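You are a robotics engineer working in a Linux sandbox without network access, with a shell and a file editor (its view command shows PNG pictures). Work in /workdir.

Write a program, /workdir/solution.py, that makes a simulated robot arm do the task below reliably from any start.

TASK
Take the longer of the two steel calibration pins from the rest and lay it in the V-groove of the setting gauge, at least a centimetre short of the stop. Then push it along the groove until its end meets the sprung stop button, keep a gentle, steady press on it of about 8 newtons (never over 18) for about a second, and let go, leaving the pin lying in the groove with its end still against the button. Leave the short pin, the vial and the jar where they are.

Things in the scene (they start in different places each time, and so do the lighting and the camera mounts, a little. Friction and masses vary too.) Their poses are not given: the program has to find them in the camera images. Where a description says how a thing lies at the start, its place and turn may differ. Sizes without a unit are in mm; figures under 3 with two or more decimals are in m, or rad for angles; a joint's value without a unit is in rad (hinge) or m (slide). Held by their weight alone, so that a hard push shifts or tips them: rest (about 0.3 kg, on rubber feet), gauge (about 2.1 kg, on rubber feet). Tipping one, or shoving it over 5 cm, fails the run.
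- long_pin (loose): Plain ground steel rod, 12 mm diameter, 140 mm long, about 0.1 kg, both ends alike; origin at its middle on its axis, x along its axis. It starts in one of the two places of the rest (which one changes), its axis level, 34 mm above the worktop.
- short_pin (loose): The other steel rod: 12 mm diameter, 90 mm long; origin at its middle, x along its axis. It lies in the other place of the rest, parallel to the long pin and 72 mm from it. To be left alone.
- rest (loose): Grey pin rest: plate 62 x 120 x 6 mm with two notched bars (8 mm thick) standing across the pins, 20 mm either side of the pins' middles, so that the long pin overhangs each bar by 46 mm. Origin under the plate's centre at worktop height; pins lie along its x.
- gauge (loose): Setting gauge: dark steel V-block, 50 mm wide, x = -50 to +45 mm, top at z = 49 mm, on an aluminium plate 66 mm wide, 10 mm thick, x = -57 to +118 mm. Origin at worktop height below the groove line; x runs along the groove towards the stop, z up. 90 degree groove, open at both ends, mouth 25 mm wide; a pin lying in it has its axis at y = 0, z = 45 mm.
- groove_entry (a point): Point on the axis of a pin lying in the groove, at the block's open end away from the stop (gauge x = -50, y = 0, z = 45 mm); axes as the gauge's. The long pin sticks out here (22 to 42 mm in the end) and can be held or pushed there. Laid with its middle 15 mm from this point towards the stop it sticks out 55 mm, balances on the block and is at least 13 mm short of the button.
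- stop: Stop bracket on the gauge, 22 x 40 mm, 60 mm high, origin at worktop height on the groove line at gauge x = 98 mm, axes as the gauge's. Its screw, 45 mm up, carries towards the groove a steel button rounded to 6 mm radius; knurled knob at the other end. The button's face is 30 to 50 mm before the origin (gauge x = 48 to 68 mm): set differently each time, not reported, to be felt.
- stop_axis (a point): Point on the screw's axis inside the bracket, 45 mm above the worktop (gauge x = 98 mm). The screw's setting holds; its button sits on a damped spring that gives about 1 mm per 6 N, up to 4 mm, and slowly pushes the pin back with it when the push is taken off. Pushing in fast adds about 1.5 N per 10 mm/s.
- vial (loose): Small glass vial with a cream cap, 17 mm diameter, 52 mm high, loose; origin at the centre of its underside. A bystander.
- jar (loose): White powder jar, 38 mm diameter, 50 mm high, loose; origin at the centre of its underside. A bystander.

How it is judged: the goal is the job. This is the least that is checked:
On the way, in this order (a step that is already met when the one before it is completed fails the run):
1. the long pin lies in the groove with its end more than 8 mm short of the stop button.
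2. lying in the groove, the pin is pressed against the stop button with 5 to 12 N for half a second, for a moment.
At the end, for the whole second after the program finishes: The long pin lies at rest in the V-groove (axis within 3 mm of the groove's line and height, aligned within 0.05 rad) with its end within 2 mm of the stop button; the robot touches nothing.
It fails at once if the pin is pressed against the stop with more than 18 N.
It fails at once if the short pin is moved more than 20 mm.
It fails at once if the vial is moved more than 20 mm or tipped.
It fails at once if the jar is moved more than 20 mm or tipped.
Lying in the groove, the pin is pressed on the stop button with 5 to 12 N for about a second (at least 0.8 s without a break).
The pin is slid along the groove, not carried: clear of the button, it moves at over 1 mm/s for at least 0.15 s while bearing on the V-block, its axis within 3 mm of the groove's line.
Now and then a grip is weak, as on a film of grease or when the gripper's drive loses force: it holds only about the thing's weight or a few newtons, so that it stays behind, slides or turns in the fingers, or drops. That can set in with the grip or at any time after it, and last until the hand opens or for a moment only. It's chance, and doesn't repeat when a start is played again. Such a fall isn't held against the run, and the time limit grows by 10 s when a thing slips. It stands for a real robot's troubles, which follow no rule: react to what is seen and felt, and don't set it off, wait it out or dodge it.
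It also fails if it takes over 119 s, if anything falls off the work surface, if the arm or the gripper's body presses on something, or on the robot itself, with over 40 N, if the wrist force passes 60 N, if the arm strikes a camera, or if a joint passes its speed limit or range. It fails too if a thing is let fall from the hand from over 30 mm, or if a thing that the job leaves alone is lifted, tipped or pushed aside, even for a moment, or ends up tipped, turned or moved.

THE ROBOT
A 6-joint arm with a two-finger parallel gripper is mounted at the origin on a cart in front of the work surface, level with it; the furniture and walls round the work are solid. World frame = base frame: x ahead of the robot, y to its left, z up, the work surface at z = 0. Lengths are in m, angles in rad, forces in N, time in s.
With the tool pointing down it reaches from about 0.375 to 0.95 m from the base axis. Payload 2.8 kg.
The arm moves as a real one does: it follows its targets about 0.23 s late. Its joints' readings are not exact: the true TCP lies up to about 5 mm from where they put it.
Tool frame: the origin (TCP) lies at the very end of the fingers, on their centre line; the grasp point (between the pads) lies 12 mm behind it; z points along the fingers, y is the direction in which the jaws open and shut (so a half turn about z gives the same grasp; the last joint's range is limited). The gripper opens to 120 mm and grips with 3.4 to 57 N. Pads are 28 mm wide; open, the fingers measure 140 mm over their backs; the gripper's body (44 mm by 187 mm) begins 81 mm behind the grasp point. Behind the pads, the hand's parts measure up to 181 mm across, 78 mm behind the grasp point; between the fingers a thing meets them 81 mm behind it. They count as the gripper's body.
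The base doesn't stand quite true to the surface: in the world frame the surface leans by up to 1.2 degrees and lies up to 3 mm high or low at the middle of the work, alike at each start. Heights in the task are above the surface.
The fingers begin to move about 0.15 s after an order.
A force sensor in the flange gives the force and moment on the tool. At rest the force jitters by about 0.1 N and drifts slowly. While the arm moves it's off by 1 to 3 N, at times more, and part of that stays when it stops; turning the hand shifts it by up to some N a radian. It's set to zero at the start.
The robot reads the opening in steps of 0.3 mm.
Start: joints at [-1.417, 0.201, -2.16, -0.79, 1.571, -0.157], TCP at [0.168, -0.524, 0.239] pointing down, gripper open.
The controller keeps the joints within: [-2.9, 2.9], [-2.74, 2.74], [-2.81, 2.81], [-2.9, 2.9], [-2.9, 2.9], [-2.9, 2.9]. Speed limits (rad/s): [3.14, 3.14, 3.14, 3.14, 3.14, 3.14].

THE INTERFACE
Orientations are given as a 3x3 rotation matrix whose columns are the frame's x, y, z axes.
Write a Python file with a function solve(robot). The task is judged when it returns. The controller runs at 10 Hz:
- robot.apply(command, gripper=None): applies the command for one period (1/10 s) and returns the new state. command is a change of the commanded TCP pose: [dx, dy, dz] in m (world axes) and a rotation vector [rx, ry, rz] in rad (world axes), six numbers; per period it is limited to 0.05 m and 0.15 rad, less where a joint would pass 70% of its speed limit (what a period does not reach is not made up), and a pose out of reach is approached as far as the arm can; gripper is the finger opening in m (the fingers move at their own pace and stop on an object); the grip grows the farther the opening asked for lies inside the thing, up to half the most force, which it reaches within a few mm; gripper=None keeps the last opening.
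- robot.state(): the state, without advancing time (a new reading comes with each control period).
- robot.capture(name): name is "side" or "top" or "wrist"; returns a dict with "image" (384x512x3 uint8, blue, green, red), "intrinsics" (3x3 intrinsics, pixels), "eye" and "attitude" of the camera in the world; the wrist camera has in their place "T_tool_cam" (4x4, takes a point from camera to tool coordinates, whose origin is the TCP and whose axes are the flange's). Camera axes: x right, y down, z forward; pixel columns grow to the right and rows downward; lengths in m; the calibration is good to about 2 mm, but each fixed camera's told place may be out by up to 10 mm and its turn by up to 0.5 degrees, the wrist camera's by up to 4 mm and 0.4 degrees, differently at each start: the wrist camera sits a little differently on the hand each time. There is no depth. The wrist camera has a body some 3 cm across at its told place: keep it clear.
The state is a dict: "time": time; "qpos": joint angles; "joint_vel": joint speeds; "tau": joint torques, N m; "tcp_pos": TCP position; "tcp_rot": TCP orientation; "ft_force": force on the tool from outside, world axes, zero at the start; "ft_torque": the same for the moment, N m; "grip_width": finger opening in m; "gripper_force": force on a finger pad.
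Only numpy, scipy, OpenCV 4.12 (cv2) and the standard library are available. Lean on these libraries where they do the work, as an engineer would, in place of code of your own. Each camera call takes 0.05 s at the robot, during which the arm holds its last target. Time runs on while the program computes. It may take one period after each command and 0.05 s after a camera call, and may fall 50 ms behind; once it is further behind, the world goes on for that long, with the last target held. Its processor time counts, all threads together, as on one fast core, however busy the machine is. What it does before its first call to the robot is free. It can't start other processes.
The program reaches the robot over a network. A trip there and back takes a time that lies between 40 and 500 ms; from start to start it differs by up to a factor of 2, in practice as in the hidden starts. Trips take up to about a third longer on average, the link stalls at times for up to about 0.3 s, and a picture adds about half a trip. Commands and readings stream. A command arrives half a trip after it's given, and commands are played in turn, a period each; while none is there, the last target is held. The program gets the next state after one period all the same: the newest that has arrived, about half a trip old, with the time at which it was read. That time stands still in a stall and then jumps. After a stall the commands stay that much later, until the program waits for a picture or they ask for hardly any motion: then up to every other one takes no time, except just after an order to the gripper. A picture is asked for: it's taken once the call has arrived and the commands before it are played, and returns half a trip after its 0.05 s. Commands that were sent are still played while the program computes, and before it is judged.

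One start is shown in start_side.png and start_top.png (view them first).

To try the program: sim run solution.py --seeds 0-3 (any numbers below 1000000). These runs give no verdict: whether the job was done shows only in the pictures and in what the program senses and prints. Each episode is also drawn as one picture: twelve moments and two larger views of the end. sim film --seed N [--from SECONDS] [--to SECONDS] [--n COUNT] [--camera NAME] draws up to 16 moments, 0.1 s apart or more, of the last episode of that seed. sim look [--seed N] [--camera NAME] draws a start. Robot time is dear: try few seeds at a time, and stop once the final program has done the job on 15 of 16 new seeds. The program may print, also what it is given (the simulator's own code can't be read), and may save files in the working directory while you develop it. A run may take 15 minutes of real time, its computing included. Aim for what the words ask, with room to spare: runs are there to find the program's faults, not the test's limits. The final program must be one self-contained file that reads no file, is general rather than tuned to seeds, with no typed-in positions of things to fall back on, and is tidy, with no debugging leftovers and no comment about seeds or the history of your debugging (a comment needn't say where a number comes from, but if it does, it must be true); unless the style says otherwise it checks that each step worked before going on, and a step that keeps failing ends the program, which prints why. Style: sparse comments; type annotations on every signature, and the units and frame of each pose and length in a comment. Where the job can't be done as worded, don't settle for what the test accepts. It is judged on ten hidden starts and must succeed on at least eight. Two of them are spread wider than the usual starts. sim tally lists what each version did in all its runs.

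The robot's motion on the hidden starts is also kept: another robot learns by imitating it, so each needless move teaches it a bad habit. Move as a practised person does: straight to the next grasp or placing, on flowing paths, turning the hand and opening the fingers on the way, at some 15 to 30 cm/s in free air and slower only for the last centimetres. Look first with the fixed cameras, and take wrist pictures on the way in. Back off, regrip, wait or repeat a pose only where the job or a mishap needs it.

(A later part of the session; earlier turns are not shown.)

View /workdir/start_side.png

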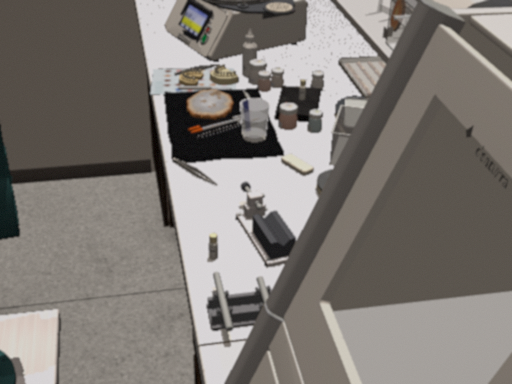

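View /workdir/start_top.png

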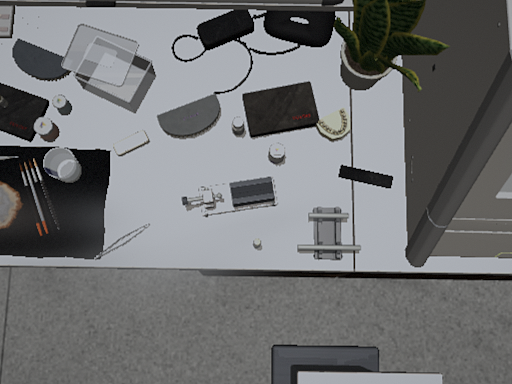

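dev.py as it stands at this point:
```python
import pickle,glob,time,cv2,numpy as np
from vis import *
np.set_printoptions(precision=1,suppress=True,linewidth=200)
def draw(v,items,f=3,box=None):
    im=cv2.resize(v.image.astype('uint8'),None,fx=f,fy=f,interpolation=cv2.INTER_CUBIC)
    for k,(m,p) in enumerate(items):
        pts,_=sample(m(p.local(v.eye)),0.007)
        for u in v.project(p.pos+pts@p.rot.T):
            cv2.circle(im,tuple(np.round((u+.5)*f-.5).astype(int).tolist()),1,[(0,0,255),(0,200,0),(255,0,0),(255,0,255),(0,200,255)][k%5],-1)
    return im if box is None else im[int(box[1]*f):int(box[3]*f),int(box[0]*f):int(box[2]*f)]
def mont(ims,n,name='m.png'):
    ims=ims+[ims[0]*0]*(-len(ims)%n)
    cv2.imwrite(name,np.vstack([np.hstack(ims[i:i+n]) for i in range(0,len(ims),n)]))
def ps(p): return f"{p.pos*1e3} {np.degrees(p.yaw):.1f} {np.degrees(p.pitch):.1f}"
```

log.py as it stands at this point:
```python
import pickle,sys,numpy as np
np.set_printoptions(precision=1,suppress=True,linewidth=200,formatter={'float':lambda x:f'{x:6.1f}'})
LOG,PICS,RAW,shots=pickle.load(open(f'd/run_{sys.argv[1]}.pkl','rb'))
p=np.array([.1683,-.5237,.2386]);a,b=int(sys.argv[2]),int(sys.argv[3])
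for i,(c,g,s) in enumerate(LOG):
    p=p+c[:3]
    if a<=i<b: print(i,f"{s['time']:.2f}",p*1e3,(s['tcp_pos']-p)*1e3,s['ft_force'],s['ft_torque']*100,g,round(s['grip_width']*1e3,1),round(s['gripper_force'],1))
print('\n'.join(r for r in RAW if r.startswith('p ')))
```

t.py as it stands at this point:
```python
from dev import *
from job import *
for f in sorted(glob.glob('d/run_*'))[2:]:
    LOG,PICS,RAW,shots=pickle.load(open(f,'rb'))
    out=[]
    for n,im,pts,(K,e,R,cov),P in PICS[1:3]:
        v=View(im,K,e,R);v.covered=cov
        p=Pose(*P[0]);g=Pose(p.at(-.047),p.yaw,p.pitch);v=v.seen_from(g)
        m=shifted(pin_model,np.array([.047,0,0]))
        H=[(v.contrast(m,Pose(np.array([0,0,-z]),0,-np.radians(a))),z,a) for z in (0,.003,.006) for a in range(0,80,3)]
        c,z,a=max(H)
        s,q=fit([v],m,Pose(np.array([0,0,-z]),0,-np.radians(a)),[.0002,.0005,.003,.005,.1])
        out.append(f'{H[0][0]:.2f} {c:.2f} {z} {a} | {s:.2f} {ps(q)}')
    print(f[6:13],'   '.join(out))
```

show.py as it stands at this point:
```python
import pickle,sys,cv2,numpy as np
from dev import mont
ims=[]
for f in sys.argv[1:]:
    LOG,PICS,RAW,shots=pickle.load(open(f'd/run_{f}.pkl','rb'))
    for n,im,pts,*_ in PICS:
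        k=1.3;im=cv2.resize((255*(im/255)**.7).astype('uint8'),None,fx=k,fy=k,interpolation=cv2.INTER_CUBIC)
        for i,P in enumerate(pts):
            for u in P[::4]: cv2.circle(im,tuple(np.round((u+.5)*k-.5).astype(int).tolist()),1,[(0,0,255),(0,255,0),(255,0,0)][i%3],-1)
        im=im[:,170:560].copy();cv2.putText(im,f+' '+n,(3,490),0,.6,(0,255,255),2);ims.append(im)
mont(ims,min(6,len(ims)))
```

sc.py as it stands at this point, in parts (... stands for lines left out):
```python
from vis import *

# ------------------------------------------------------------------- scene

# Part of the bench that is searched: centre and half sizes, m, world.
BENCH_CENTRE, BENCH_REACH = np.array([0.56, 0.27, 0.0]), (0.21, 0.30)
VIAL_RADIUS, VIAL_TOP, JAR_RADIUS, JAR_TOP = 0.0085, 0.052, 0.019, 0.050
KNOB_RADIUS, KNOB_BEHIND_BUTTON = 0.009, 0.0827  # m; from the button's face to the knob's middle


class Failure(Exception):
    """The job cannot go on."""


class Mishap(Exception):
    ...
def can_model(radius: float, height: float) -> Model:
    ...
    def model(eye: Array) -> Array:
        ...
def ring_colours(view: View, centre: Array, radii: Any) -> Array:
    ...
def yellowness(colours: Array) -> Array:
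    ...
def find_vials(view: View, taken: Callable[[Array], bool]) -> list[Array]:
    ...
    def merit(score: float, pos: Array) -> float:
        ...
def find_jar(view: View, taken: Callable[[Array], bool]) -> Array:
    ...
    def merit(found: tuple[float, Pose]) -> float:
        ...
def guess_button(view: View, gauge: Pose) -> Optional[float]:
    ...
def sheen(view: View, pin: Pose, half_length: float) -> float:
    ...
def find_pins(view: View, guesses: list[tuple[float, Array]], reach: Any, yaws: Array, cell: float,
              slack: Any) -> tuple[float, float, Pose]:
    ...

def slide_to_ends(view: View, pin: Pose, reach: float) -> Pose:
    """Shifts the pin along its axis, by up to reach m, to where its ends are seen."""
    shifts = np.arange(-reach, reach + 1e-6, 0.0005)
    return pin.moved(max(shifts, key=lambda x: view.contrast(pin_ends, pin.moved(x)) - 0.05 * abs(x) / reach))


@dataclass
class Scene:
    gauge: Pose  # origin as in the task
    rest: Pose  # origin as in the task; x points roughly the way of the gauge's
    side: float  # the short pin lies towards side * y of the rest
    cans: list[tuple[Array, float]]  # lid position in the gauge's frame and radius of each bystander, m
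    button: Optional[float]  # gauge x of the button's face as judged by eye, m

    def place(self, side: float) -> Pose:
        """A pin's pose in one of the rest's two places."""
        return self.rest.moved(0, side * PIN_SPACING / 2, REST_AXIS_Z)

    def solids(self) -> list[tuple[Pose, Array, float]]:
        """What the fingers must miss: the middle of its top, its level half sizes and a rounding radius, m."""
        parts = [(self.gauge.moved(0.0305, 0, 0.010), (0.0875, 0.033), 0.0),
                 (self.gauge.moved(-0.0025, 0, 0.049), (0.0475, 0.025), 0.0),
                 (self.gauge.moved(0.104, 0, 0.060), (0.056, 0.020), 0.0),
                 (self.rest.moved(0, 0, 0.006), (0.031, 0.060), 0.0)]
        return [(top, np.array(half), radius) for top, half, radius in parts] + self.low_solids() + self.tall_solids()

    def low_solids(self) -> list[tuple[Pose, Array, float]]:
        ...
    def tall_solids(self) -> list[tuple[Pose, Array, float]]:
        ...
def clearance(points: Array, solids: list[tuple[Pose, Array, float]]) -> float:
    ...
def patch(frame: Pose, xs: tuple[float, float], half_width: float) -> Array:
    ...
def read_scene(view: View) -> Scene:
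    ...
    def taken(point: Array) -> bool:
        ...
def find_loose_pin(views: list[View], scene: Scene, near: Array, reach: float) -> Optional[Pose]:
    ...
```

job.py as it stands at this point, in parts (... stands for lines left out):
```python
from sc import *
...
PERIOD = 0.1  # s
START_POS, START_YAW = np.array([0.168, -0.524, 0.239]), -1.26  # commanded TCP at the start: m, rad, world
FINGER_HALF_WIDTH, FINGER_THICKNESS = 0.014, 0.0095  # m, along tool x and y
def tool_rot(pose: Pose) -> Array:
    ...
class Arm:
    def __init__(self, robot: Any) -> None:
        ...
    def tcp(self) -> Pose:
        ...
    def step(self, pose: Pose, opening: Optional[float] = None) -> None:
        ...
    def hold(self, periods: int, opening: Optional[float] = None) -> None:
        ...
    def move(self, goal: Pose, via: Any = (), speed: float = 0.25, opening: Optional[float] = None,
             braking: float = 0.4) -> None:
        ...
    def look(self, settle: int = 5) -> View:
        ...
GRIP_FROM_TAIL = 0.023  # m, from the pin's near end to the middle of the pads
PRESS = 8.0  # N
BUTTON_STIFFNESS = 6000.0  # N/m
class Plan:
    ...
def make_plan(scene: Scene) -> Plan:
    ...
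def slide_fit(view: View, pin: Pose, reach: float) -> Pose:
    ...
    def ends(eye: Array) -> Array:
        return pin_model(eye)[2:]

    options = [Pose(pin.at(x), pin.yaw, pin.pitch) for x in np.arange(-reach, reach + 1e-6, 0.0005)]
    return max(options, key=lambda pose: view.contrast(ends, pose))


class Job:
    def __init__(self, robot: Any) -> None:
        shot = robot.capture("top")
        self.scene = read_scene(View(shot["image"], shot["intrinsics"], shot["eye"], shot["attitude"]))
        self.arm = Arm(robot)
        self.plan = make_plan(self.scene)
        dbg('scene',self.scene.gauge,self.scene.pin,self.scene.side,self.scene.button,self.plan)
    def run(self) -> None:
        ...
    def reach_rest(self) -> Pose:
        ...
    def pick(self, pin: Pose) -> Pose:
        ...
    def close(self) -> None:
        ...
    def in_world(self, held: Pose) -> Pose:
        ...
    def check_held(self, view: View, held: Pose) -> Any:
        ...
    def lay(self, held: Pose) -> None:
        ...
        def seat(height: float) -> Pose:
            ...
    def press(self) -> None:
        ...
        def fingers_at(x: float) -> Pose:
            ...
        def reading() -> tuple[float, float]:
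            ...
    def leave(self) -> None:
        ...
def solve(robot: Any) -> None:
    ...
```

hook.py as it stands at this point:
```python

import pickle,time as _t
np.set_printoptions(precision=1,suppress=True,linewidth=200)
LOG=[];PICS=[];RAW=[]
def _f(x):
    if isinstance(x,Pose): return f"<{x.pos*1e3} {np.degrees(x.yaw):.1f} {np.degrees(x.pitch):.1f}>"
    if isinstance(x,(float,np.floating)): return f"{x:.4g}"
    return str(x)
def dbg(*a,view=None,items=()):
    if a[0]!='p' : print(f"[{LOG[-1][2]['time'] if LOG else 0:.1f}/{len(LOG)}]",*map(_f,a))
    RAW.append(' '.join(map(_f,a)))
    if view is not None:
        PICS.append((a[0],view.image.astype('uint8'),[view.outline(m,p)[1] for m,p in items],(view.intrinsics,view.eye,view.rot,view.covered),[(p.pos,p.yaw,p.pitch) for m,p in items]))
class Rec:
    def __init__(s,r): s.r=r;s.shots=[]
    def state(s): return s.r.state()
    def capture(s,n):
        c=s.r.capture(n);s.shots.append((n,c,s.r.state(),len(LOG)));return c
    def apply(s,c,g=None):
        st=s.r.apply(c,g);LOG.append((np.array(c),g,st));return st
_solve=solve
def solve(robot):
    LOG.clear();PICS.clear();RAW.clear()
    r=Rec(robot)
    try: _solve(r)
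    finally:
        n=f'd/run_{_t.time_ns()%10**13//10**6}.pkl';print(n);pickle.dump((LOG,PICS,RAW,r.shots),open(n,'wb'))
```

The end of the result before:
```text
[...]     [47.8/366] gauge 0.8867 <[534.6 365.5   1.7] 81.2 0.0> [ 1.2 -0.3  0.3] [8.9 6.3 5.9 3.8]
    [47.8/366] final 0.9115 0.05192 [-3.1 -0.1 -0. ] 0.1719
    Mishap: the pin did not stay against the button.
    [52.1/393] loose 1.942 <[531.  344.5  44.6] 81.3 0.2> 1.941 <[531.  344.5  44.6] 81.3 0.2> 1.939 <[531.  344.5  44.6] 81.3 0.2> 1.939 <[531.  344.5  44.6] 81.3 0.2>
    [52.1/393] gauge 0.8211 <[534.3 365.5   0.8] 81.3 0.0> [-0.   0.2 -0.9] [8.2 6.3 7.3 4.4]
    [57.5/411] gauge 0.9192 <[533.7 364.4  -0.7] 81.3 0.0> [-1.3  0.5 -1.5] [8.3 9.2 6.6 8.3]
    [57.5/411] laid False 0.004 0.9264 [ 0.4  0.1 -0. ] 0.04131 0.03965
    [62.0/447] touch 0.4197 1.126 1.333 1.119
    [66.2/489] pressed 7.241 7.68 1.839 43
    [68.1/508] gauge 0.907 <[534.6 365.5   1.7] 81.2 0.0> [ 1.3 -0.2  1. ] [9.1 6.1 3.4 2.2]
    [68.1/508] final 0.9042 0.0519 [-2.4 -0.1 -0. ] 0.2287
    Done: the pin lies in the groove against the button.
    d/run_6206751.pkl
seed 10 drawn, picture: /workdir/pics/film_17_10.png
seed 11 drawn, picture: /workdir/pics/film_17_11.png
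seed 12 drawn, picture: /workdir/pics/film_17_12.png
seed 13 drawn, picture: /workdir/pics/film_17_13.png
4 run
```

```bash
cd /workdir; cat > show.py <<'E'
import pickle,sys,cv2,numpy as np
from dev import mont
ims=[]
for arg in sys.argv[1:]:
    f,*sel=arg.split(':')
    LOG,PICS,RAW,shots=pickle.load(open(f'd/run_{f}.pkl','rb'))
    for j,(n,im,pts,*_) in enumerate(PICS):
        if sel and str(j) not in sel[0].split(','): continue
        k=1.3;im=cv2.resize((255*(im/255)**.7).astype('uint8'),None,fx=k,fy=k,interpolation=cv2.INTER_CUBIC)
        for i,P in enumerate(pts):
            for u in P[::4]: cv2.circle(im,tuple(np.round((u+.5)*k-.5).astype(int).tolist()),1,[(0,0,255),(0,255,0),(255,0,0)][i%3],-1)
        im=im[:,190:540].copy() if n!='loose' else cv2.copyMakeBorder(cv2.resize(im,(350,262),interpolation=3),0,im.shape[0]-262,0,0,0);cv2.putText(im,f'{f} {j} {n}',(3,490),0,.6,(0,255,255),2);ims.append(im)
mont(ims,min(6,len(ims)))
E
python show.py 6230000:0,2,4,5,6,7 6210342:2,4,5,6,8,9 6243941:2,3,4,5,6,9; python log.py 6230000 119 125|grep '^p' | head -48 | paste - - - -; python log.py 6210342 108 160 | grep -v '^p';  python log.py 6243941 170 330 | grep -v '^p' | awk 'NR%6==0'
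```

View /workdir/m.png

```text
p 22.68 4.55 1 1.2 5.82 1.3	p 22.78 4.61 1.5 1.5 5.82 1.3	p 22.88 4.7 1.9 1.9 5.82 1.4	p 22.98 4.8 2.2 2.4 5.85 1.8
p 23.09 4.88 2.5 2.8 5.88 2.1	p 23.18 4.95 3 3.1 5.88 2	p 23.27 5 3.2 3.4 5.88 2.2	p 23.39 5.07 3.4 3.7 5.91 1.9
p 23.48 5.13 3.8 4 5.91 2.1	p 23.57 5.17 3.9 4.1 5.91 2.1	p 23.68 5.2 4.2 4.3 5.91 2	p 23.79 5.29 4.3 4.7 5.96 1.6
p 23.89 5.35 4.6 4.9 5.97 1.9	p 23.99 5.34 4.6 4.9 5.97 2	p 24.07 5.35 4.6 4.9 6.03 2	p 24.19 5.35 4.7 4.9 6.09 1.6
p 24.29 5.34 4.7 5 6.15 1.7	p 24.38 5.34 4.6 5 6.21 1.7	p 24.48 5.36 4.7 5 6.27 1.9	p 24.58 5.36 4.8 5 6.33 1.9
p 24.68 5.36 4.7 5 6.39 1.9	p 24.77 5.36 4.8 5.1 6.45 2	p 24.89 5.37 4.6 5.1 6.51 2.1	p 24.99 5.39 4.8 5.2 6.57 2
p 25.07 5.41 4.8 5.2 6.63 2.1	p 25.18 5.4 5 5.4 6.69 2.4	p 25.29 5.42 5 5.4 6.75 2.5	p 25.38 5.44 5 5.4 6.75 2.3
p 25.49 5.45 5.2 5.6 6.81 2.7	p 25.58 5.55 5.4 5.8 6.81 2.5	p 25.68 5.57 5.7 6.2 6.81 2.4	p 25.77 5.59 5.8 6.3 6.87 2.5
p 25.89 5.6 5.8 6.4 6.93 2.6	p 25.98 5.62 6.1 6.5 6.99 2.6	p 26.08 5.62 6.2 6.6 7.05 2.6	p 26.18 5.64 6.2 6.7 7.11 2.7
p 26.29 5.65 6.2 6.6 7.17 2.8	p 26.38 5.66 6.3 6.8 7.23 2.5	p 26.49 5.67 6.5 6.9 7.29 2.6	p 26.59 5.69 6.5 7 7.35 2.8
p 26.68 5.7 6.7 7.1 7.41 2.9	p 26.79 5.72 6.7 7.1 7.47 2.5	p 26.89 5.74 6.7 7.3 7.53 2.8	p 26.99 5.77 6.9 7.4 7.53 3
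p 27.08 5.78 7.1 7.5 7.53 2.7	p 27.18 5.81 7.2 7.6 7.59 2.9	p 45.03 2.77 1 1.3 4.04 0.7	p 45.14 2.84 1.3 1.7 4.05 0.6
108 14.49 [ 462.7  231.4   36.1] [  -0.1    2.7   -2.5] [   0.9    2.0    1.0] [   1.8    1.3   -1.4] None 16.7 0.0
109 14.59 [ 462.7  231.4   36.1] [   0.2    2.8   -2.4] [   1.3    2.2    1.2] [   1.8   -0.1   -1.8] None 17.7 0.0
110 14.68 [ 462.7  231.4   36.1] [   0.3    2.7   -2.4] [   1.2    2.1    1.6] [   0.4   -0.0   -1.7] 0.0 18.0 0.0
111 14.78 [ 462.7  231.4   36.1] [   0.3    2.8   -2.4] [   1.5    2.3    1.2] [   0.8   -0.0   -1.7] None 18.0 0.0
112 15.71 [ 463.2  233.3   36.1] [  -0.7   -1.7   -0.1] [   1.3    2.6   -0.1] [  -2.2    2.9   -0.2] None 11.2 28.5
113 15.81 [ 463.8  235.2   36.1] [  -1.2   -3.6   -0.1] [   1.5    2.2   -0.2] [  -1.5    2.0    0.2] None 11.2 28.5
114 15.91 [ 464.4  237.2   36.1] [  -1.8   -5.5   -0.1] [   1.4    2.6   -0.2] [  -1.9    3.5   -0.3] None 11.2 28.5
115 16.01 [ 464.9  239.0   36.1] [  -2.4   -7.4   -0.0] [   1.4    2.4   -0.0] [  -2.0    3.0    0.4] None 11.2 28.5
116 16.12 [ 465.3  240.3   36.1] [  -2.7   -8.7   -0.1] [   1.3    2.4   -0.1] [  -2.5    2.4   -1.0] None 11.2 28.5
117 16.21 [ 465.6  241.2   36.1] [  -3.0   -9.6   -0.1] [   1.5    2.4   -0.1] [  -2.7    2.4   -0.1] None 11.2 28.5
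118 16.31 [ 465.8  241.9   36.1] [  -3.2  -10.2   -0.0] [   1.5    2.5   -0.1] [  -1.3    2.4   -0.3] None 11.2 28.5
119 16.41 [ 465.9  242.3   36.1] [  -3.3  -10.7   -0.0] [   1.3    2.9    0.0] [   1.0    4.8    1.9] None 11.2 28.5
120 16.51 [ 466.0  242.6   36.1] [  -2.9   -9.6   -0.1] [   0.4    1.6    0.0] [   0.4   10.2    3.8] None 11.2 28.5
121 16.61 [ 466.0  242.7   36.1] [  -1.6   -6.9    0.5] [   1.0    2.1   -0.1] [  -0.0    6.7    1.4] None 11.2 28.5
122 16.70 [ 466.0  242.7   36.1] [  -0.9   -4.8    0.7] [   0.7    2.2    0.3] [  -1.3    3.0    1.6] None 11.2 28.5
123 16.80 [ 466.1  242.8   36.1] [  -0.4   -3.1    0.9] [   1.0    1.7   -1.0] [  -3.4    0.7   -1.0] None 11.2 28.5
124 16.92 [ 466.1  242.8   36.1] [  -0.1   -1.7    1.0] [   0.8    2.5   -0.6] [  -4.3    1.8   -1.5] None 11.2 28.5
125 17.01 [ 466.1  242.9   36.1] [   0.1   -1.1    1.1] [   1.4    2.2   -0.7] [  -4.0    0.7   -1.1] None 11.2 28.5
126 17.12 [ 466.2  243.1   36.1] [   0.3   -0.7    1.1] [   1.1    1.8   -0.6] [  -4.1    1.2   -1.0] None 11.2 28.5
127 17.21 [ 466.2  243.3   36.1] [   0.3   -0.6    1.2] [   1.1    1.5   -0.8] [  -2.9    1.3   -1.0] None 11.2 28.5
128 17.31 [ 466.3  243.5   36.1] [   0.3   -0.7    1.2] [   0.9    1.4   -0.9] [  -3.7    0.6   -1.6] None 11.2 28.5
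129 17.41 [ 466.3  243.7   36.1] [   0.3   -0.8    1.1] [   1.1    1.8   -0.2] [  -4.2    0.1   -1.7] None 11.2 28.5
130 17.51 [ 466.4  243.9   36.1] [  -0.2   -1.0    0.4] [   1.2    1.8   -1.2] [  -3.6    3.3   -0.5] None 11.2 28.5
131 17.61 [ 466.5  244.1   36.1] [  -0.4   -1.1    0.2] [   1.9    1.9   -0.8] [  -1.3    3.3    0.4] None 11.2 28.5
132 17.71 [ 466.5  244.1   36.1] [  -0.5   -1.1    0.0] [   1.8    1.9   -1.0] [  -2.2    2.5   -0.8] None 11.2 28.5
133 17.81 [ 466.5  244.2   36.1] [  -0.5   -1.0   -0.2] [   2.1    2.2   -0.4] [   1.1    8.8    2.8] None 11.2 28.5
134 17.91 [ 466.5  244.3   36.1] [  -0.3   -0.8   -0.0] [   1.3    2.2   -0.3] [  -1.6    7.4    2.0] None 11.2 28.5
135 18.02 [ 466.6  244.5   36.1] [  -0.3   -0.8   -0.0] [   1.6    1.9   -0.7] [  -1.6    7.5    2.7] None 11.2 28.5
136 18.11 [ 466.6  244.7   36.1] [  -0.2   -0.8    0.0] [   1.2    1.7   -0.3] [  -0.8    5.2    1.0] None 11.2 28.5
137 18.21 [ 466.7  244.9   36.1] [  -0.5   -1.0   -0.1] [   1.3    1.8   -0.8] [  -1.3    7.8    2.1] None 11.2 28.5
138 18.31 [ 466.8  245.1   36.1] [  -0.5   -1.0   -0.1] [   1.4    1.8   -0.9] [  -0.5    7.3    0.7] None 11.2 28.5
139 18.40 [ 466.8  245.2   36.1] [  -0.4   -1.0   -0.1] [   1.5    1.9   -0.8] [  -0.7    8.7    0.9] None 11.2 28.5
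140 18.51 [ 466.8  245.3   36.1] [  -0.4   -1.0   -0.1] [   1.0    1.9   -0.7] [  -1.1    8.1    1.3] None 11.2 28.5
141 18.61 [ 466.9  245.4   36.1] [  -0.4   -1.0   -0.0] [   1.1    1.8   -0.6] [  -1.4    6.6    1.8] None 11.2 28.5
142 18.71 [ 466.9  245.6   36.1] [  -0.4   -0.9    0.0] [   1.4    2.1   -0.9] [  -1.7    7.0    0.7] None 11.2 28.5
143 18.81 [ 467.0  245.8   36.1] [  -0.3   -0.9    0.0] [   1.1    2.2   -0.6] [  -1.9    6.7    0.4] None 11.2 28.5
144 18.91 [ 467.0  246.0   36.1] [  -0.3   -1.0    0.1] [   1.6    2.4   -0.5] [  -1.8    6.5    1.3] None 11.2 28.5
145 19.01 [ 467.1  246.2   36.1] [  -0.3   -1.0    0.1] [   0.9    2.4   -0.2] [  -1.8    6.6    1.4] None 11.2 28.5
146 19.12 [ 467.1  246.3   36.1] [  -0.5   -1.0   -0.2] [   0.8    2.5    0.0] [   3.7    8.6    1.6] None 11.2 28.5
147 19.22 [ 467.2  246.4   36.1] [  -0.6   -1.0   -0.3] [   1.0    2.0    0.0] [   0.5   14.2    2.8] None 11.2 28.5
148 19.31 [ 467.2  246.5   36.1] [  -0.5   -0.9   -0.2] [   1.1    2.0    0.0] [   0.2   14.0    3.5] None 11.2 28.5
149 19.41 [ 467.2  246.7   36.1] [  -0.6   -1.0   -0.3] [   0.7    2.4    0.3] [  -2.2   15.3    2.5] None 11.2 28.5
150 19.51 [ 467.3  246.8   36.1] [  -0.5   -0.9   -0.3] [   0.3    2.2    0.3] [   1.7   18.2    2.6] None 11.2 28.5
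151 19.59 [ 467.1  246.1   36.1] [  -0.3   -0.2   -0.3] [   0.6    1.9    0.6] [  -1.7   21.6    4.1] 0.018 11.2 28.5
152 19.71 [ 466.9  245.6   36.1] [  -0.1    0.5   -0.3] [   0.0    1.5    0.7] [  -8.5   24.6    3.6] 0.018 11.2 28.5
153 19.82 [ 466.8  245.2   36.1] [   0.0    0.9   -0.3] [  -0.2    1.1    0.7] [ -13.5   30.7    4.6] 0.018 11.2 28.5
154 19.91 [ 466.7  244.9   36.1] [   0.1    1.2   -0.3] [   0.1    0.8    1.0] [ -18.4   35.0    4.7] 0.018 11.2 28.5
155 20.01 [ 466.7  244.8   36.1] [   0.2    1.4   -0.3] [  -0.4    0.6    1.1] [ -23.3   40.7    4.0] 0.018 11.2 28.5
156 20.11 [ 466.7  244.8   38.3] [   0.2    1.4   -2.6] [  -0.5    0.6    1.0] [ -25.4   42.6    5.0] None 11.2 28.5
157 20.21 [ 466.7  244.8   44.6] [   0.9    1.8   -8.4] [   1.8    2.1    1.2] [   3.0   -3.2   -1.9] None 16.7 0.0
158 20.32 [ 466.7  244.8   54.8] [   0.6    1.7  -18.8] [   1.6    1.9    0.2] [  -1.5    0.3   -1.4] None 18.0 0.0
159 20.41 [ 466.7  244.8   68.9] [   0.5    1.7  -33.0] [   1.5    1.3   -0.1] [  -1.0    1.4   -1.3] None 18.0 0.0

175 27.92 [ 416.8  234.9   37.7] [  -1.8  -10.9    0.3] [   4.0    0.8    2.2] [  13.9  -52.6  -15.0] None 11.2 28.5
181 28.52 [ 417.3  237.3   37.7] [  -0.9   -6.4    0.1] [   3.6   -2.9    6.3] [ -36.8  -52.5  -12.6] None 11.2 28.5
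187 29.12 [ 417.3  237.5   37.7] [  -0.1   -2.3    0.1] [   3.9   -2.8    7.9] [ -48.4  -39.4  -10.5] None 11.2 28.5
193 29.72 [ 417.4  237.8   37.7] [  -0.0   -2.3    0.1] [   3.3   -3.3    7.9] [ -49.8  -40.8  -10.2] None 11.2 28.5
199 30.32 [ 417.5  238.1   37.7] [  -0.0   -2.3    0.1] [   3.4   -3.5    8.0] [ -52.2  -39.3   -8.5] None 11.2 28.5
205 30.92 [ 417.5  238.4   37.7] [  -0.0   -2.2    0.2] [   3.2   -3.2    7.2] [ -44.7  -43.1   -7.9] None 11.2 28.5
211 31.52 [ 417.6  238.7   37.7] [  -0.0   -2.3    0.1] [   3.2   -3.4    7.9] [ -51.1  -41.4   -7.8] None 11.2 28.5
217 32.12 [ 417.6  239.0   37.7] [  -0.0   -2.2    0.1] [   2.9   -3.5    8.2] [ -48.7  -36.4   -7.6] None 11.2 28.5
223 32.58 [ 417.7  239.3   37.7] [  -0.0   -2.2    0.1] [   3.5   -3.2    7.7] [ -45.7  -39.5   -9.2] None 11.2 28.5
229 33.32 [ 417.8  239.6   37.7] [  -0.0   -2.3    0.1] [   3.5   -3.9    7.9] [ -52.3  -34.7   -6.9] None 11.2 28.5
235 33.92 [ 417.8  239.9   37.7] [  -0.0   -2.2    0.2] [   3.5   -3.3    7.7] [ -43.7  -37.2   -8.7] None 11.2 28.5
241 34.52 [ 417.9  240.2   37.7] [  -0.0   -2.3    0.1] [   3.4   -3.8    8.4] [ -46.2  -37.1   -8.2] None 11.2 28.5
247 35.12 [ 417.9  240.5   37.7] [  -0.0   -2.2    0.2] [   3.4   -3.7    7.5] [ -47.1  -33.3   -6.8] None 11.2 28.5
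253 35.72 [ 418.0  240.8   37.7] [  -0.0   -2.3    0.1] [   3.6   -3.8    8.6] [ -51.7  -32.8   -8.1] None 11.2 28.5
259 36.32 [ 418.1  241.1   37.7] [  -0.0   -2.2    0.2] [   3.7   -3.2    8.3] [ -50.0  -31.1   -7.5] None 11.2 28.5
265 36.92 [ 418.1  241.4   37.7] [  -0.0   -2.3    0.2] [   3.7   -3.6    8.8] [ -50.0  -31.5   -7.8] None 11.2 28.5
271 37.52 [ 418.2  241.7   37.7] [  -0.0   -2.2    0.2] [   4.1   -3.8    8.2] [ -47.8  -31.4   -7.6] None 11.2 28.5
277 38.11 [ 418.3  242.0   37.7] [  -0.0   -2.3    0.2] [   3.4   -3.9    8.6] [ -48.3  -28.7   -5.7] None 11.2 28.5
283 38.72 [ 418.3  242.3   37.7] [  -0.0   -2.3    0.2] [   3.4   -4.1    9.3] [ -49.8  -27.5   -5.9] None 11.2 28.5
289 39.32 [ 418.4  242.5   37.7] [  -0.0   -2.5    0.2] [   3.2   -4.9    9.4] [ -61.0  -23.6   -6.2] None 11.2 28.5
295 39.92 [ 418.4  242.8   37.7] [  -0.1   -2.6    0.1] [   2.7   -5.1   10.3] [ -73.2  -13.1   -6.0] None 11.2 28.5
301 40.52 [ 418.5  243.1   37.7] [  -0.1   -2.8    0.1] [   2.3   -6.2   11.4] [ -86.9   -6.7   -3.7] None 11.2 28.5
307 41.12 [ 418.6  243.4   37.7] [  -0.1   -3.0    0.1] [   1.7   -6.4   11.3] [ -98.6   -2.4   -5.1] None 11.2 28.5
313 41.71 [ 418.6  243.7   37.7] [  -0.2   -3.2    0.1] [   1.0   -7.1   12.5] [-115.3    8.2   -5.2] None 11.2 28.5
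319 42.32 [ 418.5  243.3   37.7] [  -0.1   -2.7    0.1] [   0.8   -7.2   13.2] [-125.5   11.9   -3.9] 0.018 11.2 28.5
325 42.92 [ 418.3  242.0   46.3] [   0.2   -1.3   -8.5] [  -0.1   -7.9   13.2] [-138.1   20.1   -2.6] None 11.2 28.5
```

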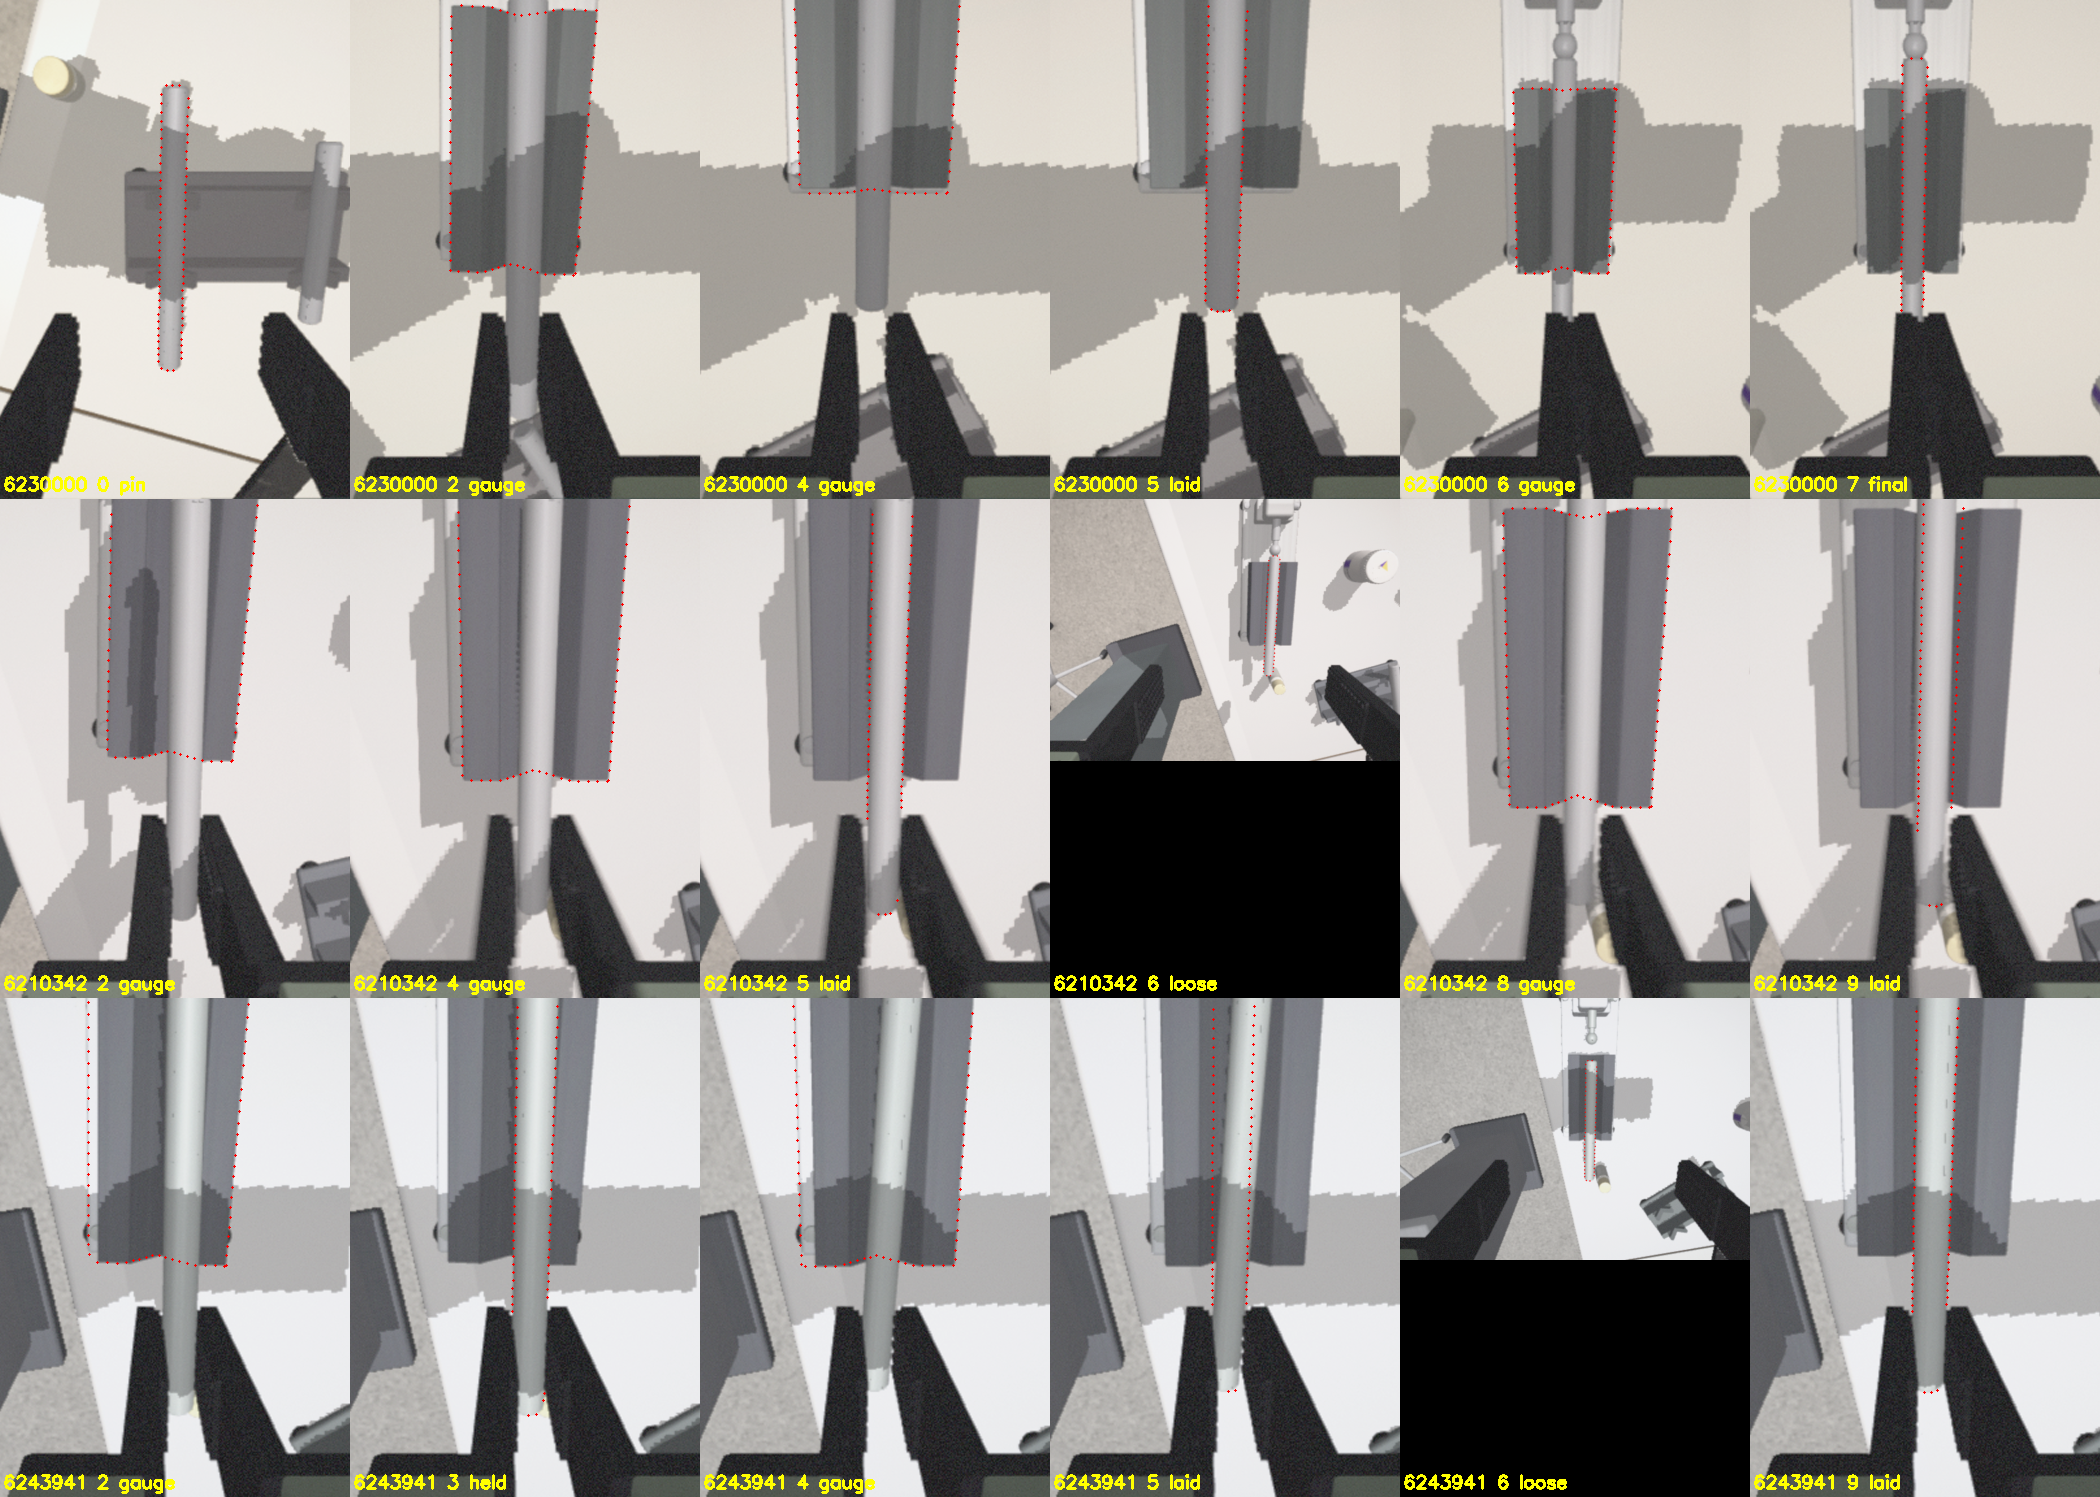

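```bash
cd /workdir; python - <<'E'
s=open('sc.py').read()
s=s.replace('0.009, 0.0827 ','0.009, 0.0834 ')
s=s.replace('''@dataclass
class Scene''','''def darkness(view: View, gauge: Pose) -> float:
    """How much darker the picture is just inside the block's outline than just outside."""
    _, pixels, normals = view.outline(block_model, gauge)
    if not len(pixels):
        return 0.0
    outward = normals * np.sign(((pixels - view.project(gauge.at(0, 0, 0.04))) * normals).sum(1))[:, None]
    outside, inside = np.log(view.colours(np.array([pixels + 1.5 * outward, pixels - 1.5 * outward])).mean(2) + 10)
    return float((outside - inside).mean())


def find_block(view: View, gauge: Pose, reach: float) -> tuple[float, Pose]:
    """The share of the block's outline found and the gauge's pose, sought within reach (m) of a guess."""
    options = []
    for _, pose in view.search(block_model, gauge.pos, reach, gauge.yaw + np.arange(-0.06, 0.061, 0.015), 0.0015, 3):
        for axis in np.eye(3)[[1, 0]]:
            trials = [pose.moved(*axis * shift) for shift in np.arange(-0.006, 0.0061, 0.00075)]
            pose = max(trials, key=lambda trial: darkness(view, trial))
        options.append(fit([view], block_model, pose, [0.002, 0.002, 0.003, 0.02, 0]))
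    return max(options, key=lambda option: darkness(view, option[1]))


@dataclass
class Scene''')
open('sc.py','w').write(s)
s=open('job.py').read()
a=s.index('        gauge = self.scene.gauge\n        found');b=s.index('        good = support')
s=s[:a]+'''        support, seen = find_block(view, self.scene.gauge, reach)
        dbg('gauge',support,seen,self.scene.gauge.local(seen.pos)*1e3,darkness(view,seen),view=view,items=[(block_model,seen)])
'''+s[b:]
s=s.replace('GAP = 0.013  # m left between the laid pin and the button','GAP, TIGHT_GAP = 0.0135, 0.0115  # m left between the laid pin and the button')
s=s.replace('''BUTTON_STIFFNESS = 5500.0  # N/m, the button's spring and the hand together''','''BUTTON_STIFFNESS, ARM_STIFFNESS = 5500.0, 7500.0  # N/m
FINGER_LEAD = 0.013  # m along tool x from the TCP to the side of the fingertips that pushes''')
s=s.replace('''        return max(self.final_stick_out() + GAP, grip.from_tail + FINGER_HALF_WIDTH + 0.003)
''','''        roomy = self.final_stick_out() + GAP
        tail = patch(self.scene.gauge.moved(ENTRY_X, 0, GROOVE_AXIS_Z), (-roomy, 0), RADIUS)
        gap = GAP if clearance(tail, self.scene.tall_solids()) > 0.004 else TIGHT_GAP
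        return max(self.final_stick_out() + gap, grip.from_tail + FINGER_HALF_WIDTH + 0.003)
''')
s=s.replace('''        _, tail = fit([view.seen''','''        support, tail = fit([view.seen''').replace('''        dbg('tail',grip.depth*1e3,tail.pos*1e3)
        grip.depth = min(grip.depth, tail.pos[2])
''','''        dbg('tail',support,grip.depth*1e3,tail.pos*1e3)
        if support > 0.5:
            grip.depth = min(grip.depth + 0.002, tail.pos[2], DEEP)
''')
s=s.replace('''class Job:''','''@dataclass
class Push:
    """Where the fingers meet the pin."""

    depth: float  # m from the pin's axis down to the fingertips
    overlap: float  # m of pin between the pads; negative: the room between the shut fingers and its end
    aside: float = 0.0  # m along gauge y, away from a bystander
    over_top: bool = False  # the open fingers have no room to pass back beside the pin

    @property
    def holding(self) -> bool:
        return self.overlap > 0


class Job:''')
a=s.index('    def push(self');b=s.index('def solve')
s=s[:a]+'''    def choose_push(self, stick_out: float) -> Push:
        """Shut fingers push from behind; only if a bystander leaves no room do they hold the pin's end."""
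        scene = self.scene
        swept = stick_out + 0.004 + 2 * FINGER_HALF_WIDTH
        low = clearance(self.behind_entry(swept, DEEP), scene.low_solids()) < 0.008
        depth = 0.002 if low else 0.004
        if clearance(self.behind_entry(swept, depth), scene.tall_solids()) > 0.005:
            return Push(depth, -0.004)

        def room(aside: float) -> float:
            frame = scene.gauge.moved(ENTRY_X, aside, GROOVE_AXIS_Z - depth)
            path = patch(frame, (-swept, GAP + 0.003 - stick_out), FINGER_THICKNESS)
            return clearance(path, scene.tall_solids())

        aside = max(np.arange(-0.011, 0.0111, 0.001), key=lambda y: min(room(y), 0.006) - 0.01 * abs(y))
        if room(aside) > 0.002:
            return Push(depth, -0.005, aside, over_top=True)
        shortest = self.final_stick_out() if scene.button else LONG - (BUTTON_MAX_X - ENTRY_X)
        return Push(SHALLOW if low else 0.008, min(shortest - 0.0065, stick_out - 0.006))

    def push(self, pin: Pose) -> float:
        """Slides the laid pin against the button and presses; returns the gauge x (m) of the button as felt."""
        arm, scene, gauge = self.arm, self.scene, self.scene.gauge
        stick_out = ENTRY_X - gauge.local(pin.at(-LONG / 2))[0]
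        push = self.choose_push(stick_out)
        x = ENTRY_X - stick_out + push.overlap
        start = gauge.moved(x - FINGER_LEAD, push.aside, GROOVE_AXIS_Z - push.depth)
        if push.over_top:
            side = 0.008 * np.sign(push.aside)
            above = start.moved(0, side, 0.028)
            arm.move(above, [np.r_[arm.target.pos[:2], above.pos[2]]])
            arm.move(start, [start.at(0, side, 0.004)], opening=0.0, braking=0.1)
        else:
            rise = max(arm.target.pos[2] - start.pos[2], 0.0 if push.holding else 0.006)
            arm.move(start, [start.pos + rise * UP], opening=OPEN_TO_RELEASE)
            arm.hold(3)
        arm.hold(1, 0.0)
        try:
            seen = self.check_laid(arm.look(3), pin, push)
            self.laid = True
            # From the fingers' leading side to the pin's far end, m.
            ahead = arm.tcp.local(seen.at(LONG / 2))[0] - FINGER_LEAD if push.holding else LONG
            limit = (scene.button + 0.007 if scene.button else BUTTON_MAX_X + 0.004) - ahead
            if push.holding:
                limit = min(limit, ENTRY_X - 0.002)
                start = start.moved(0, 0, -0.0007)  # keeps the held pin bearing on the block
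            return x + ahead + self.press(start, (scene.button or BUTTON_MIN_X) - ahead - x, limit - x)
        finally:
            self.let_go(push)

    def check_laid(self, view: View, pin: Pose, push: Push) -> Pose:
        """The pin as seen in the groove, with the fingers ready to push."""
        slack = [0.002, 0.002, 0.0001, 0.02, 0]
        seen = fit([view], pin_model, pin, slack, (6, 3))[1]
        support, seen = fit([view], pin_model, slide_to_ends(view, seen, 0.010), slack, (2, 1.5))
        stick_out = self.groove_offset(seen)
        dbg('laid',push,support,pin.local(seen.pos)*1e3,stick_out,self.arm.state['grip_width'],view=view,items=[(pin_model,seen)])
        if support < 0.4 or stick_out is None:
            raise Mishap("the pin does not lie in the groove")
        if not self.laid and stick_out < self.final_stick_out() + 0.008:
            raise Mishap("the pin lies too close to the button")
        self.arm.close()
        if (self.arm.state["grip_width"] > 0.008) != push.holding:
            raise Mishap("the pin's end is not where it was left")
        return seen

    def press(self, start: Pose, expected: float, limit: float) -> float:
        """Advances until the button is felt, then keeps the press; returns where it was met.

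        expected, limit and the result are travels (m) from start along its x. The arm sticks when reversed,
        so the target only goes forward, and never so far ahead that the delay could make the press too hard.
        """
        arm = self.arm

        def reading() -> Array:
            """Travel, and the resisting force (N) by the sensor's force and by its steadier moment."""
            return np.array([start.local(arm.state["tcp_pos"])[0], -arm.state["ft_force"] @ start.rot[:, 0],
                             arm.state["ft_torque"] @ start.rot[:, 1] / SENSOR_LEVER])

        target, creep_from = 0.0, expected - 0.002
        sliding = [reading()]
        while True:
            if target < creep_from:
                target += PERIOD * min(4.0 * (creep_from - target) + 0.003, 0.02)
            else:
                target += np.clip(sliding[-1][0] + 0.0022 - target, 0.00008, 0.0003)
            arm.step(start.moved(target))
            now = reading()
            zero = np.median(sliding[-7:-2] or sliding, axis=0) * [0, 1, 1]
            travel, force, by_moment = now - zero
            if by_moment > (1.3 if travel > creep_from - 0.002 else 4.0) and force > 0.6:
                break
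            if travel > limit:
                raise Mishap("the button was not felt")
            sliding.append(now)
        dbg('touch',(travel-by_moment/5500-expected)*1e3,force,by_moment,(target-travel)*1e3)

        forces: list[float] = []
        since = None
        for _ in range(80):
            travel, force, by_moment = reading() - zero
            force = (force + by_moment) / 2
            forces.append(force)
            if travel > limit:
                raise Mishap("the pin gave way instead of pressing the button")
            if force > 11.5:
                target -= 0.0003
            elif force < PRESS - 0.8:
                wanted = travel + (PRESS - force) / BUTTON_STIFFNESS + PRESS / ARM_STIFFNESS
                stuck = len(forces) > 3 and force - forces[-4] < 0.6
                target += np.clip(wanted - target, 0.00012 if stuck else 0.0, 0.0003)
            arm.step(start.moved(target))
            dbg('p',arm.state['time'],round((travel-expected)*1e3,2),round(force,1),round(by_moment,1),round((target-expected)*1e3,2),round(arm.state['ft_force'][2],1))
            if not 6.5 < force < 11.5:
                since = None
            elif since is None:
                since = arm.state["time"]
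            elif arm.state["time"] - since > 0.6:
                dbg('pressed',force,by_moment,(travel-expected)*1e3,len(forces))
                return travel - force / BUTTON_STIFFNESS
        raise Mishap("the press did not settle")

    def let_go(self, push: Push) -> None:
        """Eases the press off along the groove, so that the pin is free before the hand rises."""
        arm = self.arm
        if arm.state["grip_width"] > 0.008:
            arm.move(arm.target.moved(-0.002), opening=OPEN_TO_RELEASE, braking=0.02)
        else:
            arm.move(arm.target.moved(-0.008), speed=0.018)

    def check_result(self, button: float) -> None:
        """Withdraws, and checks that the pin's end lies at the button, felt at gauge x = button m."""
        arm = self.arm
        start = arm.target
        arm.move(start.moved(0.045, 0, 0.085), [start.at(-0.003, 0, 0.03), start.at(-0.003, 0, 0.065)])
        view = arm.look(3)
        self.measure_gauge(view, 0.004)
        gauge = self.scene.gauge
        balls = [gauge.moved(x + RADIUS, 0, GROOVE_AXIS_Z) for x in button + np.arange(-0.004, 0.004, 0.0004)]
        ball = max(balls, key=lambda pose: view.contrast(disc_model(RADIUS), pose))
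        pin = ball.moved(-RADIUS - LONG / 2)
        support, seen = fit([view], pin_model, slide_to_ends(view, pin, 0.008), [0.001, 0.001, 0.0001, 0.01, 0],
                            (2, 1.5))
        dbg('final',support,'felt',button,'ball',gauge.local(ball.pos)[0]-RADIUS,'guess',self.scene.button,pin.local(seen.pos)*1e3,view=view,items=[(pin_model,seen),(disc_model(RADIUS),ball)])
        if support < 0.4 or self.groove_offset(seen) is None or pin.local(seen.pos)[0] < -0.002:
            raise Mishap("the pin did not stay against the button")


'''+s[b:]
s=s.replace('self.let_go(push)','self.let_go()').replace('def let_go(self, push: Push)','def let_go(self)')
open('job.py','w').write(s)
s=open('hook.py').read()
s=s.replace('''    try: _solve(r)
''','''    global ATTEMPTS
    ATTEMPTS=DEV_ATTEMPTS
    try:
        _solve(r)
        if AFTER: after(r)
''')
s=s.replace('class Rec:','''DEV_ATTEMPTS=2;AFTER=True
def after(r):
    p=r.state()['tcp_pos'].copy();g=np.array([.39,.08,.27])
    for i in range(10): r.r.apply(np.r_[(g-p)/10,0,0,0])
    for i in range(12): r.r.apply(np.r_[(np.array([.32,-.27,.28])-g)/12,0,0,-.06])
    for i in range(3): r.r.apply(np.zeros(6))
    r.capture('top')
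class Rec:''')
open('hook.py','w').write(s)
E
cat > t.py <<'E'
from dev import *
from job import *
for f in sorted(glob.glob('d/run_*'))[2:]:
    LOG,PICS,RAW,shots=pickle.load(open(f,'rb'))
    for j,(n,im,pts,(K,e,R,cov),P) in enumerate(PICS[:10]):
        if n!='gauge': continue
        v=View(im,K,e,R);v.covered=cov;p=Pose(*P[0]);o=[]
        for d in ((.008,.01),(-.006,.003)):
            t=time.time();s,g=find_block(v,Pose(np.r_[p.pos[:2]+d,0],p.yaw+.02),.02);o.append(f'{s:.2f} {darkness(v,g):.2f} {p.local(g.pos)*1e3} z{g.pos[2]*1e3:.1f}')
        print(f[6:13],j,*o,round(time.time()-t,2))
E
python t.py
```

```text
5585785 3 0.92 0.64 [-0. -0.  0.] z0.4 0.92 0.64 [ 0. -0.  0.] z0.4 0.09
5586128 3 0.93 0.55 [-0.  0.  0.] z-1.2 0.93 0.55 [0. 0. 0.] z-1.1 0.1
5586568 3 0.92 0.62 [0. 0. 0.] z-1.1 0.92 0.62 [0. 0. 0.] z-1.0 0.09
5592078 3 0.94 0.65 [-0.4 -2.8 -1.2] z-1.9 0.94 0.65 [-0.4 -2.8 -1.2] z-1.9 0.09
5610742 3 0.91 0.64 [0. 0. 0.] z-0.4 0.91 0.64 [0. 0. 0.] z-0.4 0.1
5610943 3 0.92 0.58 [-0.  0.  0.] z0.2 0.92 0.58 [0. 0. 0.] z0.2 0.09
5612676 3 0.90 0.64 [ 0. -0. -0.] z-2.1 0.90 0.64 [ 0. -0. -0.] z-2.1 0.09
5619265 3 0.92 0.47 [-0.  0. -0.] z0.2 0.92 0.47 [-0.  0.  0.] z0.2 0.09
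6206751 2 0.88 0.54 [ 0. -0. -0.] z0.3 0.88 0.54 [ 0. -0.  0.] z0.3 0.09
6206751 4 0.91 0.61 [ 0.  0. -0.] z-0.2 0.91 0.61 [ 0.  0. -0.] z-0.2 0.07
6206751 6 0.90 0.49 [ 0. -0. -0.] z1.9 0.89 0.49 [ 0. -0. -0.] z1.9 0.08
6206751 9 0.84 0.54 [-0.2 -0.  -0.7] z0.7 0.85 0.53 [-0.2  0.  -0.7] z0.7 0.09
6210342 2 0.93 0.55 [0. 0. 0.] z-0.9 0.93 0.55 [0. 0. 0.] z-0.9 0.09
6210342 4 0.96 0.56 [0. 0. 0.] z-0.6 0.96 0.56 [ 0.  0. -0.] z-0.6 0.08
6210342 7 0.81 0.53 [ 0. -0.  0.] z0.3 0.81 0.53 [ 0. -0.  0.] z0.2 0.08
6210342 8 0.92 0.54 [ 0.  0. -0.] z-0.9 0.91 0.54 [0. 0. 0.] z-0.9 0.09
6230000 2 0.89 0.60 [0. 0. 0.] z-0.1 0.88 0.60 [0. 0. 0.] z-0.1 0.09
6230000 4 0.91 0.59 [ 1.7  0.  -0. ] z-0.8 0.91 0.59 [ 1.7  0.  -0. ] z-0.8 0.08
6230000 6 0.92 0.58 [ 0.  0. -0.] z0.6 0.92 0.58 [-0.  0. -0.] z0.6 0.08
6230000 9 0.89 0.58 [-0.   0.  -0.1] z0.3 0.90 0.58 [-0. -0.  0.] z0.4 0.09
6243941 2 0.92 0.69 [ -3.2  -2.  -10.3] z0.6 0.92 0.69 [ -3.2  -2.  -10.3] z0.5 0.09
6243941 4 0.94 0.69 [ -4.6  -3.6 -14.2] z1.1 0.94 0.69 [ -4.6  -3.6 -14.2] z1.1 0.09
6243941 7 0.82 0.92 [ 0.1  0.6 -2.6] z-1.9 0.82 0.92 [ 0.1  0.6 -2.6] z-1.9 0.08
6243941 8 0.94 0.69 [-0.  0. -0.] z0.3 0.94 0.69 [-0.  0. -0.] z0.3 0.09
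```

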